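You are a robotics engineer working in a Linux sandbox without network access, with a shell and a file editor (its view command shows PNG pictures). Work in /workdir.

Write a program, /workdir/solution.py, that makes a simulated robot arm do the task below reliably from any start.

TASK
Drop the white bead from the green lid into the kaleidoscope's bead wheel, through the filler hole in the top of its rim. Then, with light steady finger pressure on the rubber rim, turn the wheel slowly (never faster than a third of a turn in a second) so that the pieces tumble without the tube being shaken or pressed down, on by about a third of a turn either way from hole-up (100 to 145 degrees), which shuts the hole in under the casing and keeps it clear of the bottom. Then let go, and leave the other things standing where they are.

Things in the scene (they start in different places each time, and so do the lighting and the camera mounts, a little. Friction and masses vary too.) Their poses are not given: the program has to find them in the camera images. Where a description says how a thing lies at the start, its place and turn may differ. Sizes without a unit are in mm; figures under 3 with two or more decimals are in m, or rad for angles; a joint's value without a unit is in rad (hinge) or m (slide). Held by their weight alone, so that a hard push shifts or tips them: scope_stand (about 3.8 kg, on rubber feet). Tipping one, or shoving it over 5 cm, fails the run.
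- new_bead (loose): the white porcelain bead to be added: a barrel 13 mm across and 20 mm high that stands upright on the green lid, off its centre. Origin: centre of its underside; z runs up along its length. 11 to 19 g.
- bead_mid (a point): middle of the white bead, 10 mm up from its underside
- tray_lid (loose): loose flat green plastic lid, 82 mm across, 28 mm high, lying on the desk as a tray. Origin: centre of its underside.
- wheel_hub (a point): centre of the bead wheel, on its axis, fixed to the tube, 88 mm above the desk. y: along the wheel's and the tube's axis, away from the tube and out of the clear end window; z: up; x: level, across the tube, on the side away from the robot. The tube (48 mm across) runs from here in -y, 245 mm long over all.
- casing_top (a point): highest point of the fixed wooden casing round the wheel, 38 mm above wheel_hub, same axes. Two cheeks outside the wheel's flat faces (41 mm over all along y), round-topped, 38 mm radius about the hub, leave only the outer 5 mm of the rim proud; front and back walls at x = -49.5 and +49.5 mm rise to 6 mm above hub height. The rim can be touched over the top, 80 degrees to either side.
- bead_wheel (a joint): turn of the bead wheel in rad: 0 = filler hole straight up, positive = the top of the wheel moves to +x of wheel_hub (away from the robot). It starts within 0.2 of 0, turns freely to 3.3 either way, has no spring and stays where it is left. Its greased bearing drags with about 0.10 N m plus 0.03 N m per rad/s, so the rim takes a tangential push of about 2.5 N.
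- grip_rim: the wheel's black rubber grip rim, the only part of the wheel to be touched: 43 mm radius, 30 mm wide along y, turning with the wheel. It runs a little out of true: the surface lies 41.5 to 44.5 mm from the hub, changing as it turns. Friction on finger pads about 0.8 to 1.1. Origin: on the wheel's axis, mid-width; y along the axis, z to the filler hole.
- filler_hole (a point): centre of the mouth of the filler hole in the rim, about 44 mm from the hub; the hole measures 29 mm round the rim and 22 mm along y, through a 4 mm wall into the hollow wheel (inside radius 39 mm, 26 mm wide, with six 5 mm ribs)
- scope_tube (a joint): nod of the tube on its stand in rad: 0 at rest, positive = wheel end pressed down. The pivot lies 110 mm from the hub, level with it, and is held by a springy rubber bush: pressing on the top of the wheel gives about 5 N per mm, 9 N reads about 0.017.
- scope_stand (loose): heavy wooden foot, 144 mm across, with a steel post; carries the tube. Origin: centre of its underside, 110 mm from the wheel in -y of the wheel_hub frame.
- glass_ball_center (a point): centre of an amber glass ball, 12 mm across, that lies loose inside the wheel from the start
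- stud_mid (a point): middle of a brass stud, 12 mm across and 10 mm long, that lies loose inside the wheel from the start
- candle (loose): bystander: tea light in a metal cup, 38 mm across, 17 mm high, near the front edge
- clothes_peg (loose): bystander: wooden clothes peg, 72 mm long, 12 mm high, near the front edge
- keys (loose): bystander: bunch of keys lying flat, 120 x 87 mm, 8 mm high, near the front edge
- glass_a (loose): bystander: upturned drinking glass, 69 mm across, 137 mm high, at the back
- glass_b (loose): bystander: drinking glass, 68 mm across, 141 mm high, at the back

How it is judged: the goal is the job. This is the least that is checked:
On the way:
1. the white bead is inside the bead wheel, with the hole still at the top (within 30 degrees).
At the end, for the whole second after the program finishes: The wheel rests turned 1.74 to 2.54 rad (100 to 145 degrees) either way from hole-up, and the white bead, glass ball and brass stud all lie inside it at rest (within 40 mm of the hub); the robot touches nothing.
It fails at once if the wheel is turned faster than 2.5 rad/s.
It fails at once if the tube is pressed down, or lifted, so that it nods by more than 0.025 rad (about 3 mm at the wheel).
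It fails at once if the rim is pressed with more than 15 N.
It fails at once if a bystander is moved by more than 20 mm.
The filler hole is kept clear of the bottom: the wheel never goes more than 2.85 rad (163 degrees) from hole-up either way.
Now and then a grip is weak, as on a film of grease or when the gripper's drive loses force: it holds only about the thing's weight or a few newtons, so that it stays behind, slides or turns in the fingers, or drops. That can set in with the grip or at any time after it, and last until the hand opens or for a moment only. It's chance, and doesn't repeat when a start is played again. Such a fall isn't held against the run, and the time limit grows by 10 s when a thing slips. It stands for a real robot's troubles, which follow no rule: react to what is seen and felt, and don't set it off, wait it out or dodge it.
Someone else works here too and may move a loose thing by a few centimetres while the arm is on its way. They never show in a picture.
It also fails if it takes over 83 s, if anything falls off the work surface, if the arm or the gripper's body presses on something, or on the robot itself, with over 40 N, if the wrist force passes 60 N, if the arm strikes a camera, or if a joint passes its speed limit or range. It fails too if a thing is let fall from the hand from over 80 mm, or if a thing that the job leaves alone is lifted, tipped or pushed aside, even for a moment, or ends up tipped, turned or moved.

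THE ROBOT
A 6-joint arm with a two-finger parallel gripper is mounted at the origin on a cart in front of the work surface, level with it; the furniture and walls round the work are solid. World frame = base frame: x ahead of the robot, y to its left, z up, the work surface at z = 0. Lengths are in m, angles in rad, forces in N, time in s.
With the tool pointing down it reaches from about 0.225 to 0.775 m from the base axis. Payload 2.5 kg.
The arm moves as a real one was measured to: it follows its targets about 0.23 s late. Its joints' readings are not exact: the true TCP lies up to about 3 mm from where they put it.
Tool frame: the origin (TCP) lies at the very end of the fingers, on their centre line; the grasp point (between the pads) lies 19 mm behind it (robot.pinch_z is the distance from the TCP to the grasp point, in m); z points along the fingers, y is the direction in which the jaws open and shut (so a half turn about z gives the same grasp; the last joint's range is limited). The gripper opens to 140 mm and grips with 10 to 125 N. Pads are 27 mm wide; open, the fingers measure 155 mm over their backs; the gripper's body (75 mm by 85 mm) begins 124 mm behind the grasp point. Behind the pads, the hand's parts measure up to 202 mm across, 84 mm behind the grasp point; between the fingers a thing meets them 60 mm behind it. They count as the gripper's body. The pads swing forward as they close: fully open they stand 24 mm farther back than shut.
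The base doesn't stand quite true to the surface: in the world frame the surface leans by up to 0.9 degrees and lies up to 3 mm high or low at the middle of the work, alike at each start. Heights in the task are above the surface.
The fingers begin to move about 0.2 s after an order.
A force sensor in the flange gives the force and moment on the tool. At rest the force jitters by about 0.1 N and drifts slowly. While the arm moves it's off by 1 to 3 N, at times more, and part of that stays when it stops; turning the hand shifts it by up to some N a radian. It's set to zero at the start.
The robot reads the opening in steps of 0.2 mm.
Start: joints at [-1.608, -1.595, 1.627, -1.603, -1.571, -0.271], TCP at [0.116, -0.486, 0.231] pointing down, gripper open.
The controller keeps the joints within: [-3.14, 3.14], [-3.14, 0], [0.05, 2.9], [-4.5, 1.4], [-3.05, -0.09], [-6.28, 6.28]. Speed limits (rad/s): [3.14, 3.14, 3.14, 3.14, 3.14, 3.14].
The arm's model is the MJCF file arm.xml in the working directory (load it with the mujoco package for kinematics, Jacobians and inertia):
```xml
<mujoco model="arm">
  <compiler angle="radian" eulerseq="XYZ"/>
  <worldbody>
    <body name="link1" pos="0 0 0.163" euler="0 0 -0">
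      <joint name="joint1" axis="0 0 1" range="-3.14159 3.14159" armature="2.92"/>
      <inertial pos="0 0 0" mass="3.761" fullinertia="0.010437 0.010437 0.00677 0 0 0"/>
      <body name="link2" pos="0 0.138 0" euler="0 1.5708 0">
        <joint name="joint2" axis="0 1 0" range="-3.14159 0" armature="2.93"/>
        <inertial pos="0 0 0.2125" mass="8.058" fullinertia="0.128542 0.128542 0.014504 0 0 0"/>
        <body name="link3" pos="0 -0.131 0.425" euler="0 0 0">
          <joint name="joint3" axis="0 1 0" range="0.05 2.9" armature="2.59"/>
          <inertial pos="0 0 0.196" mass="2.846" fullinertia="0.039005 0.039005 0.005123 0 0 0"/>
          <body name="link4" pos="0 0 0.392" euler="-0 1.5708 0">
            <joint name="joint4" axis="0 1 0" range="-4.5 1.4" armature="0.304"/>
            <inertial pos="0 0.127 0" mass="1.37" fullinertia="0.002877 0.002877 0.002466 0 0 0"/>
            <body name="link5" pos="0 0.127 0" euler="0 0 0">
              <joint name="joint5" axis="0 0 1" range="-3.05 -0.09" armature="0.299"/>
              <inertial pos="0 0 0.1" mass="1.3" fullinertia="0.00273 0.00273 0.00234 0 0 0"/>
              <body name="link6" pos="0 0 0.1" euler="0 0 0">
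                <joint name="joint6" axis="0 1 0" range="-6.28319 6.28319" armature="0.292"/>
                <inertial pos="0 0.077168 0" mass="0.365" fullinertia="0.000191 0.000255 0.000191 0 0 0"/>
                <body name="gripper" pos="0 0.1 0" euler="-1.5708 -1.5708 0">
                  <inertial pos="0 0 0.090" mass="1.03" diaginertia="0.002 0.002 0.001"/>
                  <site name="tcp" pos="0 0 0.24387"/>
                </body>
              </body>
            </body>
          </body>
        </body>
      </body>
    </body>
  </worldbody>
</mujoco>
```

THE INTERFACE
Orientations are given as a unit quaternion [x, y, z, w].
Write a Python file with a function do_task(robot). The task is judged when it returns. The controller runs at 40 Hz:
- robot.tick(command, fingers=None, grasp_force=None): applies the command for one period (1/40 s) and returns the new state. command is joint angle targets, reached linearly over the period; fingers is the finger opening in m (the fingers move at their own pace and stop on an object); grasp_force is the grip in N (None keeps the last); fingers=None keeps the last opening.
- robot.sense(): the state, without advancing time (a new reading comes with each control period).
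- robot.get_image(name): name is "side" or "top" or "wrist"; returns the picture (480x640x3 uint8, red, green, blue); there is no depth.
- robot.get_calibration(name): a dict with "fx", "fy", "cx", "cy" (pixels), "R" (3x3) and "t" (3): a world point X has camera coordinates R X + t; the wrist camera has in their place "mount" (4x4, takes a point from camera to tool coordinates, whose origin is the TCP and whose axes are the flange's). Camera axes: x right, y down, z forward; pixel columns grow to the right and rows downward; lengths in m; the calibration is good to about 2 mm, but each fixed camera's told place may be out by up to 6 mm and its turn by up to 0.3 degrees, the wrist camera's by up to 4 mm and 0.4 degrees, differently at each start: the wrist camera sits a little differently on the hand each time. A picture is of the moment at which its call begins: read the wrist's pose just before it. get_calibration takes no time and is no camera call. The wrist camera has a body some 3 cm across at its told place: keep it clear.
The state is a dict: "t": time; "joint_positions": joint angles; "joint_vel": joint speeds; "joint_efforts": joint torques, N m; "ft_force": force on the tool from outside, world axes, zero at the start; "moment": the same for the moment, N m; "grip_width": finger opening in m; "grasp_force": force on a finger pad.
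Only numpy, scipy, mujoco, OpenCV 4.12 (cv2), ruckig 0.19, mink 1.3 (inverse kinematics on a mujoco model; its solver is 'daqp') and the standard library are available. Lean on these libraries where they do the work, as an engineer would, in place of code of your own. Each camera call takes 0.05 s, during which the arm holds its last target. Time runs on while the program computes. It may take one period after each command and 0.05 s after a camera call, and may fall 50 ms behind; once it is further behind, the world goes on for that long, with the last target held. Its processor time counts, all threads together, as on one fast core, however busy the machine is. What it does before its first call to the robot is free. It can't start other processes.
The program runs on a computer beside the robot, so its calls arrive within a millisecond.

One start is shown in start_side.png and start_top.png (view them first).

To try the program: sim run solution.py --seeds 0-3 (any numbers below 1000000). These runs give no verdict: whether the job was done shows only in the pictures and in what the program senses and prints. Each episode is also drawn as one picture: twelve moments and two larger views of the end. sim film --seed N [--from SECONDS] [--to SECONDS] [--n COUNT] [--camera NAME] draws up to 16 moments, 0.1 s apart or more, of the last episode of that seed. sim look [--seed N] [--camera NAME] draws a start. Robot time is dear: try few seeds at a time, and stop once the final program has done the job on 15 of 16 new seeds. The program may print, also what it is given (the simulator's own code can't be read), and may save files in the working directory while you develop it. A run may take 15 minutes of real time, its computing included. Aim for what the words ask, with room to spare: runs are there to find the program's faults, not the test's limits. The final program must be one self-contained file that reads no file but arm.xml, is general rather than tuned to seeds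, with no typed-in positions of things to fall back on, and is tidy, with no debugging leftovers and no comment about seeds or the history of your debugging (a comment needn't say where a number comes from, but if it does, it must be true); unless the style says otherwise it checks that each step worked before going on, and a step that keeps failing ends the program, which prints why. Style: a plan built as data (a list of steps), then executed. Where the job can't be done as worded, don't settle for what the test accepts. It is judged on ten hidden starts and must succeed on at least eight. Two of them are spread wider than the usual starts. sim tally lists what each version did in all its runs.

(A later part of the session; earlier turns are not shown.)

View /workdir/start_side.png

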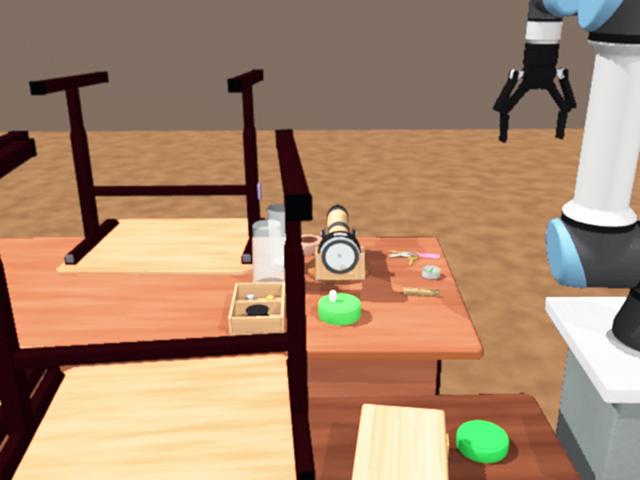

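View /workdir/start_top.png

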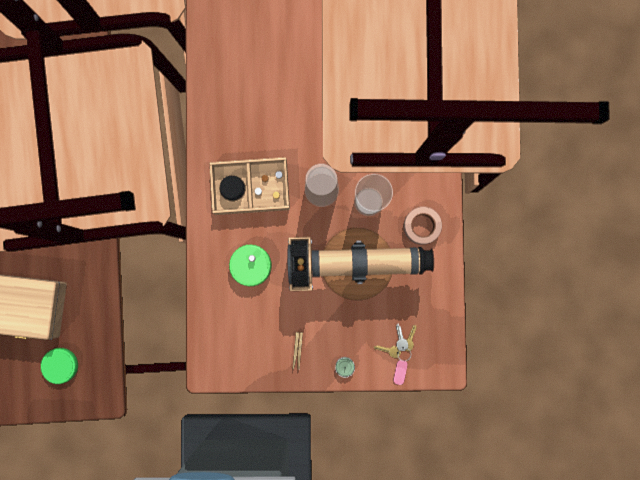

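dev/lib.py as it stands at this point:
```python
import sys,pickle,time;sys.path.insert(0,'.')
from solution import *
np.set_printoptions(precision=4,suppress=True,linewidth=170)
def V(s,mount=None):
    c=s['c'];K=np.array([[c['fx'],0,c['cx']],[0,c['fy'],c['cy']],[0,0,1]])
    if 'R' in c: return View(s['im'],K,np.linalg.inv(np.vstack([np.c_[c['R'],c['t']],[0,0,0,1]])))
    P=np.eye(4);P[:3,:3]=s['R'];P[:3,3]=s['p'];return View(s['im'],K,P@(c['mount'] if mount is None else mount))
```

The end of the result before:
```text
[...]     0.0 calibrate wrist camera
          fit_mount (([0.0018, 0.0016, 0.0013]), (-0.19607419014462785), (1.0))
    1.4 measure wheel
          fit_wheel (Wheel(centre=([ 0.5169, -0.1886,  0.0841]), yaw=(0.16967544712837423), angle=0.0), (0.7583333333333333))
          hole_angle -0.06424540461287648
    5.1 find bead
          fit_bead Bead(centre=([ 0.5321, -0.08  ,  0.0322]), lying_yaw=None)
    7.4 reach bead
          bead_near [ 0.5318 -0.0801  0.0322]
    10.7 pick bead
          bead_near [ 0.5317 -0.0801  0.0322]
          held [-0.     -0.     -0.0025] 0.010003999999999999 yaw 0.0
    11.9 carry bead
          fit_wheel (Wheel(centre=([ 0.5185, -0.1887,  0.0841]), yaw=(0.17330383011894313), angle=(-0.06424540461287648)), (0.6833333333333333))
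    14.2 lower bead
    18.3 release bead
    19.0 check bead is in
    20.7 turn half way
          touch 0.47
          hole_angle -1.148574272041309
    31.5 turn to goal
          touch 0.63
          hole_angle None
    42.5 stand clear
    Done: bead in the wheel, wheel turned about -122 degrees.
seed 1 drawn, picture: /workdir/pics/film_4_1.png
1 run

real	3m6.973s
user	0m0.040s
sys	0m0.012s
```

```bash
cd /workdir; cat > dev/show.py <<'E'
from lib import *
import sys
R=pickle.load(open(f'dev/r_{sys.argv[1]}.pkl','rb'))
ims=[]
for st,t,cam,im,K,P,T,w in R['views']:
    if cam!='wrist' or st.startswith('calib'): continue
    x=320 if 'turn' not in st else 400
    a=cv2.resize(im[90:370,x-110:x+110,::-1],None,fx=1.6,fy=1.6,interpolation=cv2.INTER_CUBIC); cv2.putText(a,'%.1f %s'%(t,st),(3,15),0,.5,(255,255,0)); ims.append(a)
while len(ims)%5: ims.append(ims[0]*0)
cv2.imwrite('dev/z.png',np.vstack([np.hstack(ims[i:i+5]) for i in range(0,len(ims),5)]))
L=R['log'];im=np.full((600,1800,3),255,np.uint8);T=L[-1,0]
for k in range(-4,14,2): cv2.line(im,(0,450-k*32),(1800,450-k*32),(220,)*3); cv2.putText(im,str(k),(0,450-k*32),0,.4,0)
for e in R['ev']: x=int(e[1]/T*1790); cv2.line(im,(x,0),(x,600),(200,)*3); cv2.putText(im,'%.0f '%e[1]+e[0][:6],(x,12),0,.4,0)
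for i,c in ((7,(0,0,255)),(8,(0,180,0)),(9,(255,0,0))): cv2.polylines(im,[np.c_[L[:,0]/T*1790,450-L[:,i]*32].astype(np.int32)],False,c)
cv2.imwrite('dev/f.png',im)
E
python3 dev/show.py 19293; python3 - <<'E'
import pickle,numpy as np
np.set_printoptions(precision=4,suppress=True,linewidth=170)
L=pickle.load(open('dev/r_19293.pkl','rb'))['log']
print(L[(L[:,0]>10.7)&(L[:,0]<13)][::3][:,[0,6,7,8,9,10,11]])
E
```

View /workdir/dev/z.png

View /workdir/dev/f.png

View /workdir/pics/film_4_1.png

```text
[[10.7083  0.0347  0.3901 -0.1124 -0.2924  0.0329  0.    ]
 [10.8333  0.0344  0.4928 -0.3602 -0.3778  0.0329  0.    ]
 [10.9083  0.0343  0.6417 -0.1497 -0.1442  0.0329  0.    ]
 [10.9833  0.0342  0.506  -0.173  -0.1954  0.029   0.    ]
 [11.0583  0.0342 -0.0039  0.1331  2.8355  0.011  16.4605]
 [11.1333  0.0343  0.1037  0.062   1.7453  0.01   26.6079]
 [11.2083  0.0343  0.1048 -0.0793  1.5779  0.01   26.608 ]
 [11.2833  0.0343  0.3414 -0.1683  1.4076  0.01   26.6006]
 [11.3583  0.0345  0.7015 -0.0451 -0.5896  0.01   26.4567]
 [11.4333  0.0356 -0.0987 -0.4029 -1.1987  0.01   26.4566]
 [11.5083  0.0383  0.6579 -0.5893 -1.2433  0.01   26.4566]
 [11.5833  0.0419  0.374   0.0409 -0.6842  0.01   26.4575]
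 [11.6583  0.0449 -0.0228 -0.7804 -0.4744  0.01   26.4574]
 [11.7333  0.0468  0.22   -0.3935 -1.175   0.01   26.4571]
 [11.8083  0.0479 -0.2768 -0.322  -1.1802  0.01   26.4574]
 [11.8833  0.0485 -0.042  -0.4479 -0.9786  0.01   26.457 ]
 [11.9583  0.0488  0.1332 -0.6144 -0.7505  0.01   26.4572]
 [12.0333  0.049   0.4209 -0.8137 -0.8531  0.01   26.4569]
 [12.1083  0.0493  0.0537 -0.828  -1.2941  0.01   26.4568]
 [12.1833  0.0507  0.088  -0.3951 -1.5802  0.01   26.4563]
 [12.2583  0.0547 -0.0407  0.1792 -1.5762  0.01   26.4562]
 [12.3333  0.0627  0.7362 -0.8683 -1.9594  0.01   26.4558]
 [12.4083  0.075  -0.2919 -0.3577 -0.7884  0.01   26.4558]
 [12.4833  0.0913 -0.7671  0.1345 -1.0922  0.01   26.4563]
 [12.5583  0.1097  0.555  -0.2306 -0.1886  0.01   26.457 ]
 [12.6333  0.1281 -0.1864 -0.1378  0.9776  0.01   26.4576]
 [12.7083  0.1442 -0.0583 -0.8865  1.1315  0.01   26.4581]
 [12.7833  0.1565 -0.4211 -0.3655  0.2286  0.01   26.4587]
 [12.8583  0.1646 -0.1025  0.0808  0.0286  0.01   26.4583]
 [12.9333  0.1694  0.5044  0.3408 -0.0924  0.01   26.458 ]]
```

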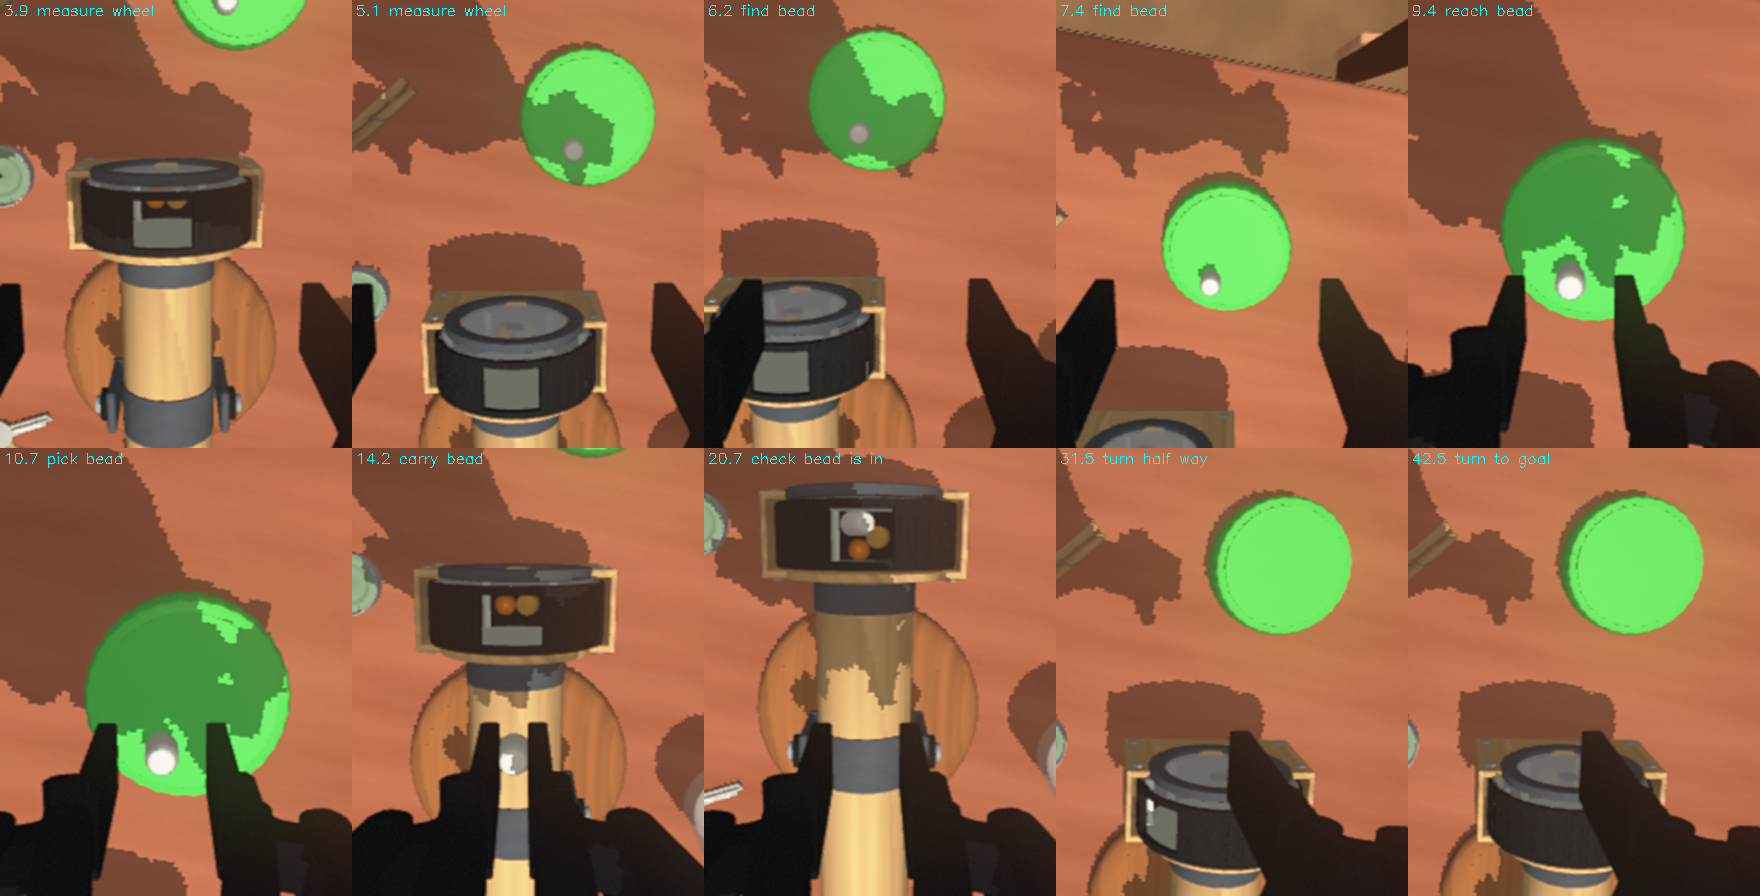

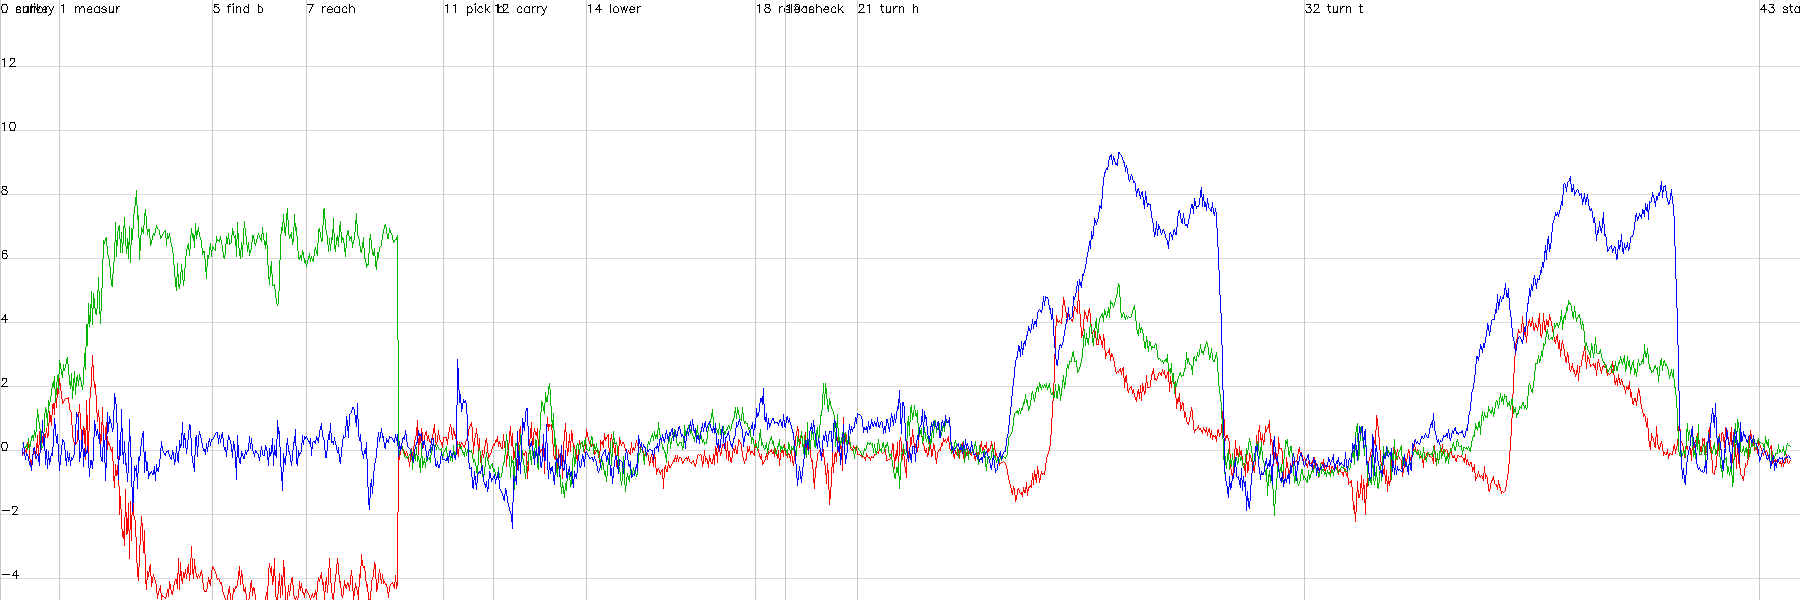

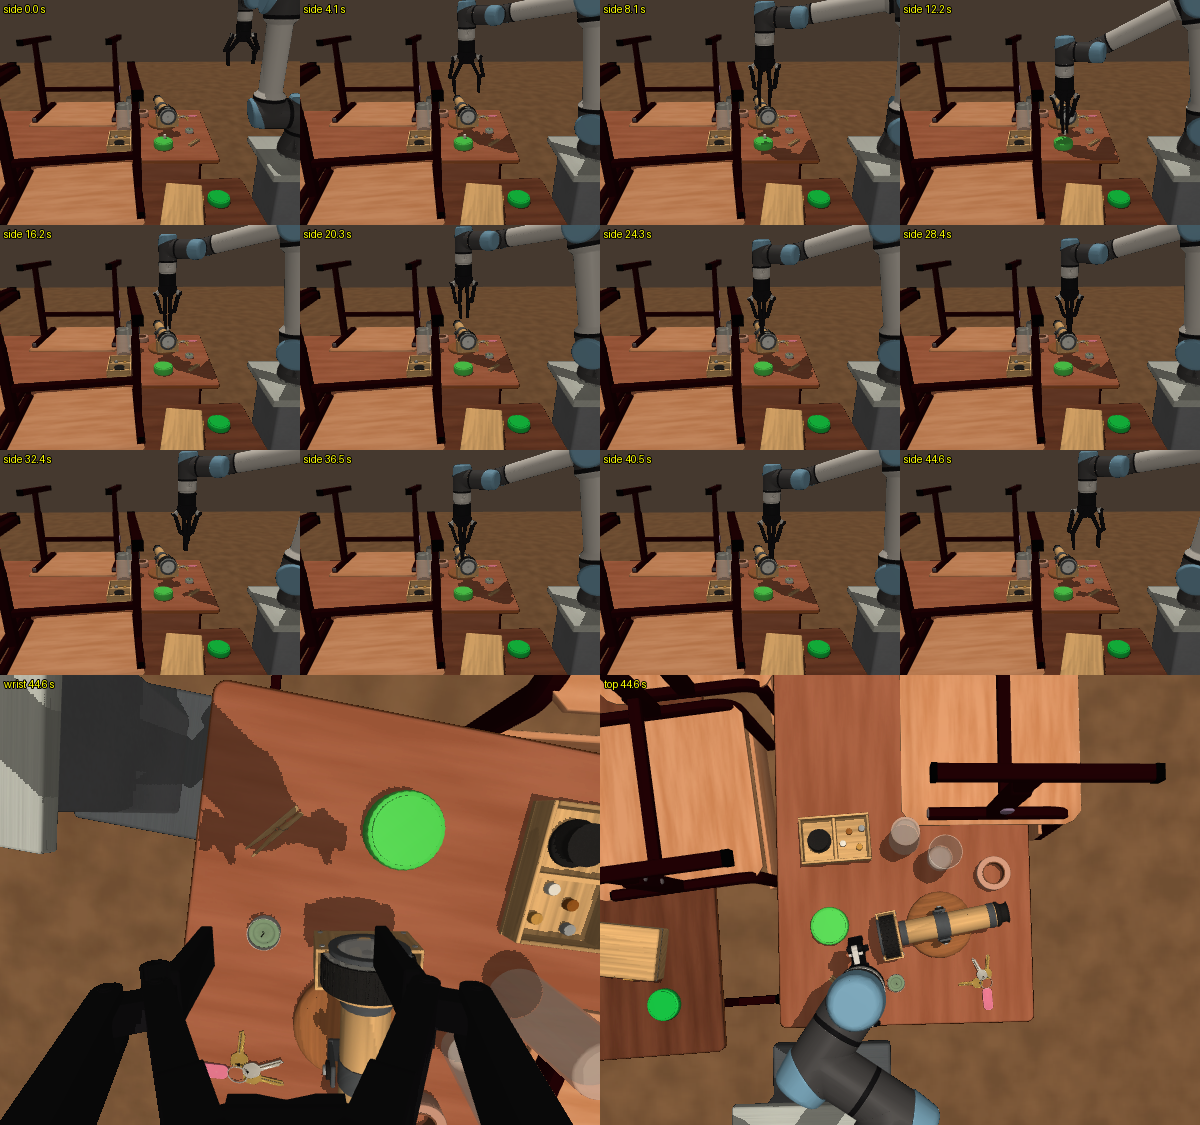

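```bash
cd /workdir; cat > dev/o3.py <<'E'
from lib import *
R=pickle.load(open(f'dev/r_{sys.argv[1]}.pkl','rb'));L=R['log']
ev=[e for e in R['ev'] if 'turn' in e[0] or 'stand' in e[0]]
for e,n in zip(ev,ev[1:]):
    c,yaw,a=e[2];H=heading(yaw);m=L[(L[:,0]>e[1])&(L[:,0]<n[1])&(L[:,9]>1.8)]
    for l in m[::8]:
        p=(l[4:7]-c)@H*1000;f=l[7:10]@H
        us=np.linspace(-1,1,400);P=np.array([fingertip_at(u)[0] for u in us])*1000
        print('%.2f x %.1f y %.2f z-model %.2f  free %.2f'%(l[0],p[0],p[1],p[2]-np.interp(p[0],P[:,0],P[:,2]),p[2]-np.interp(p[0],P[:,0],P[:,2])+f[2]/5),f.round(1))
    print()
row=[]
c,yaw,a=ev[0][2]
for st,t,cam,im,K,P,T,w in R['views']:
    if st.split()[0] in ('turn','check','carry'):
        v=View(im,K,P);q=v.project(c).astype(int)-[80,55]
        row.append((255*(cv2.resize(im[q[1]:q[1]+110,q[0]:q[0]+160,::-1],None,fx=5,fy=5,interpolation=cv2.INTER_CUBIC)/255)**.6).astype(np.uint8))
cv2.imwrite('dev/z.png',np.vstack([np.hstack(row[:2]),np.hstack(row[2:4])]))
E
python3 dev/o3.py 19293
```

View /workdir/dev/z.png

```text
21.73 x 4.6 y -65.66 z-model 41.19  free 41.57 [-0.  -1.2  1.9]
24.63 x 23.0 y 0.06 z-model 0.68  free 1.32 [-1.1  1.5  3.2]
24.83 x 23.1 y 0.07 z-model 0.57  free 1.29 [-1.1  1.8  3.6]
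25.03 x 23.1 y 0.09 z-model 0.43  free 1.23 [-0.5  1.8  4. ]
25.23 x 23.2 y 0.10 z-model 0.30  free 1.21 [-0.4  2.1  4.5]
25.43 x 22.9 y 0.06 z-model 0.25  free 1.13 [1.6 1.5 4.4]
25.63 x 21.8 y 0.04 z-model 0.33  free 0.99 [4.2 0.8 3.3]
25.83 x 19.7 y 0.08 z-model 0.26  free 1.15 [4.6 1.8 4.5]
26.03 x 17.5 y 0.11 z-model 0.21  free 1.26 [4.6 1.6 5.3]
26.23 x 15.2 y 0.14 z-model 0.19  free 1.32 [4.8 2.5 5.7]
26.43 x 12.9 y 0.17 z-model 0.19  free 1.54 [4.2 2.6 6.7]
26.63 x 10.5 y 0.20 z-model 0.23  free 1.86 [3.9 3.7 8.1]
26.83 x 8.1 y 0.21 z-model 0.33  free 2.17 [3.6 4.1 9.2]
27.03 x 5.6 y 0.22 z-model 0.50  free 2.36 [3.3 4.7 9.3]
27.23 x 3.2 y 0.20 z-model 0.69  free 2.47 [3.  3.8 8.9]
27.43 x 0.7 y 0.16 z-model 0.86  free 2.52 [2.3 3.9 8.3]
27.63 x -1.7 y 0.12 z-model 1.00  free 2.55 [2.5 3.2 7.8]
27.83 x -4.2 y 0.06 z-model 1.11  free 2.57 [2.9 2.7 7.3]
28.03 x -6.6 y 0.03 z-model 1.17  free 2.56 [2.9 2.4 7. ]
28.23 x -9.0 y 0.02 z-model 1.16  free 2.43 [2.9 2.  6.3]
28.43 x -11.5 y 0.02 z-model 1.16  free 2.51 [1.6 1.7 6.7]
28.63 x -13.9 y 0.01 z-model 1.16  free 2.59 [1.4 2.3 7.1]
28.83 x -16.2 y 0.01 z-model 1.17  free 2.65 [1.2 2.7 7.4]
29.03 x -18.1 y 0.01 z-model 1.21  free 2.86 [1.1 2.9 8.2]
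29.23 x -18.7 y 0.00 z-model 1.27  free 2.78 [1.1 2.7 7.5]
29.43 x -18.9 y 0.02 z-model 1.39  free 2.70 [1.1 2.6 6.6]

35.58 x 20.9 y 0.01 z-model 1.06  free 1.44 [-0.6  0.5  1.9]
35.78 x 20.9 y 0.02 z-model 0.79  free 1.45 [-0.8  0.6  3.3]
35.98 x 20.9 y 0.02 z-model 0.64  free 1.41 [-1.   1.6  3.9]
36.18 x 20.9 y 0.03 z-model 0.50  free 1.47 [-1.   1.7  4.9]
36.38 x 20.9 y 0.01 z-model 0.38  free 1.43 [-0.9  1.9  5.2]
36.58 x 20.5 y -0.01 z-model 0.39  free 1.09 [2.4 0.7 3.5]
36.78 x 19.0 y -0.03 z-model 0.40  free 1.07 [4.4 0.7 3.3]
36.98 x 16.9 y 0.01 z-model 0.32  free 1.28 [4.1 1.3 4.8]
37.18 x 14.6 y 0.04 z-model 0.28  free 1.34 [4.4 2.2 5.3]
37.38 x 12.3 y 0.07 z-model 0.26  free 1.45 [4.6 2.9 5.9]
37.58 x 9.9 y 0.11 z-model 0.27  free 1.75 [3.9 3.2 7.4]
37.78 x 7.5 y 0.12 z-model 0.31  free 1.97 [3.9 3.5 8.3]
37.98 x 5.0 y 0.14 z-model 0.43  free 2.05 [3.2 4.  8.1]
38.18 x 2.6 y 0.12 z-model 0.56  free 2.15 [3.3 3.7 7.9]
38.38 x 0.1 y 0.09 z-model 0.67  free 2.21 [3.4 2.6 7.7]
38.58 x -2.3 y 0.03 z-model 0.78  free 2.09 [2.8 2.6 6.5]
38.78 x -4.8 y -0.01 z-model 0.83  free 2.17 [3.  2.2 6.7]
38.98 x -7.2 y -0.03 z-model 0.82  free 2.06 [3.  1.9 6.2]
39.18 x -9.6 y -0.03 z-model 0.80  free 2.14 [2.6 2.4 6.7]
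39.38 x -12.0 y -0.03 z-model 0.77  free 2.03 [2.6 2.4 6.3]
39.58 x -14.4 y -0.03 z-model 0.75  free 2.18 [2.1 2.3 7.2]
39.78 x -16.8 y -0.03 z-model 0.75  free 2.25 [1.2 2.7 7.5]
39.98 x -18.9 y -0.03 z-model 0.78  free 2.34 [0.6 2.5 7.8]
40.18 x -20.0 y -0.05 z-model 0.86  free 2.44 [0.5 2.4 7.9]
40.38 x -20.3 y -0.05 z-model 0.93  free 2.56 [0.3 2.5 8.1]
```

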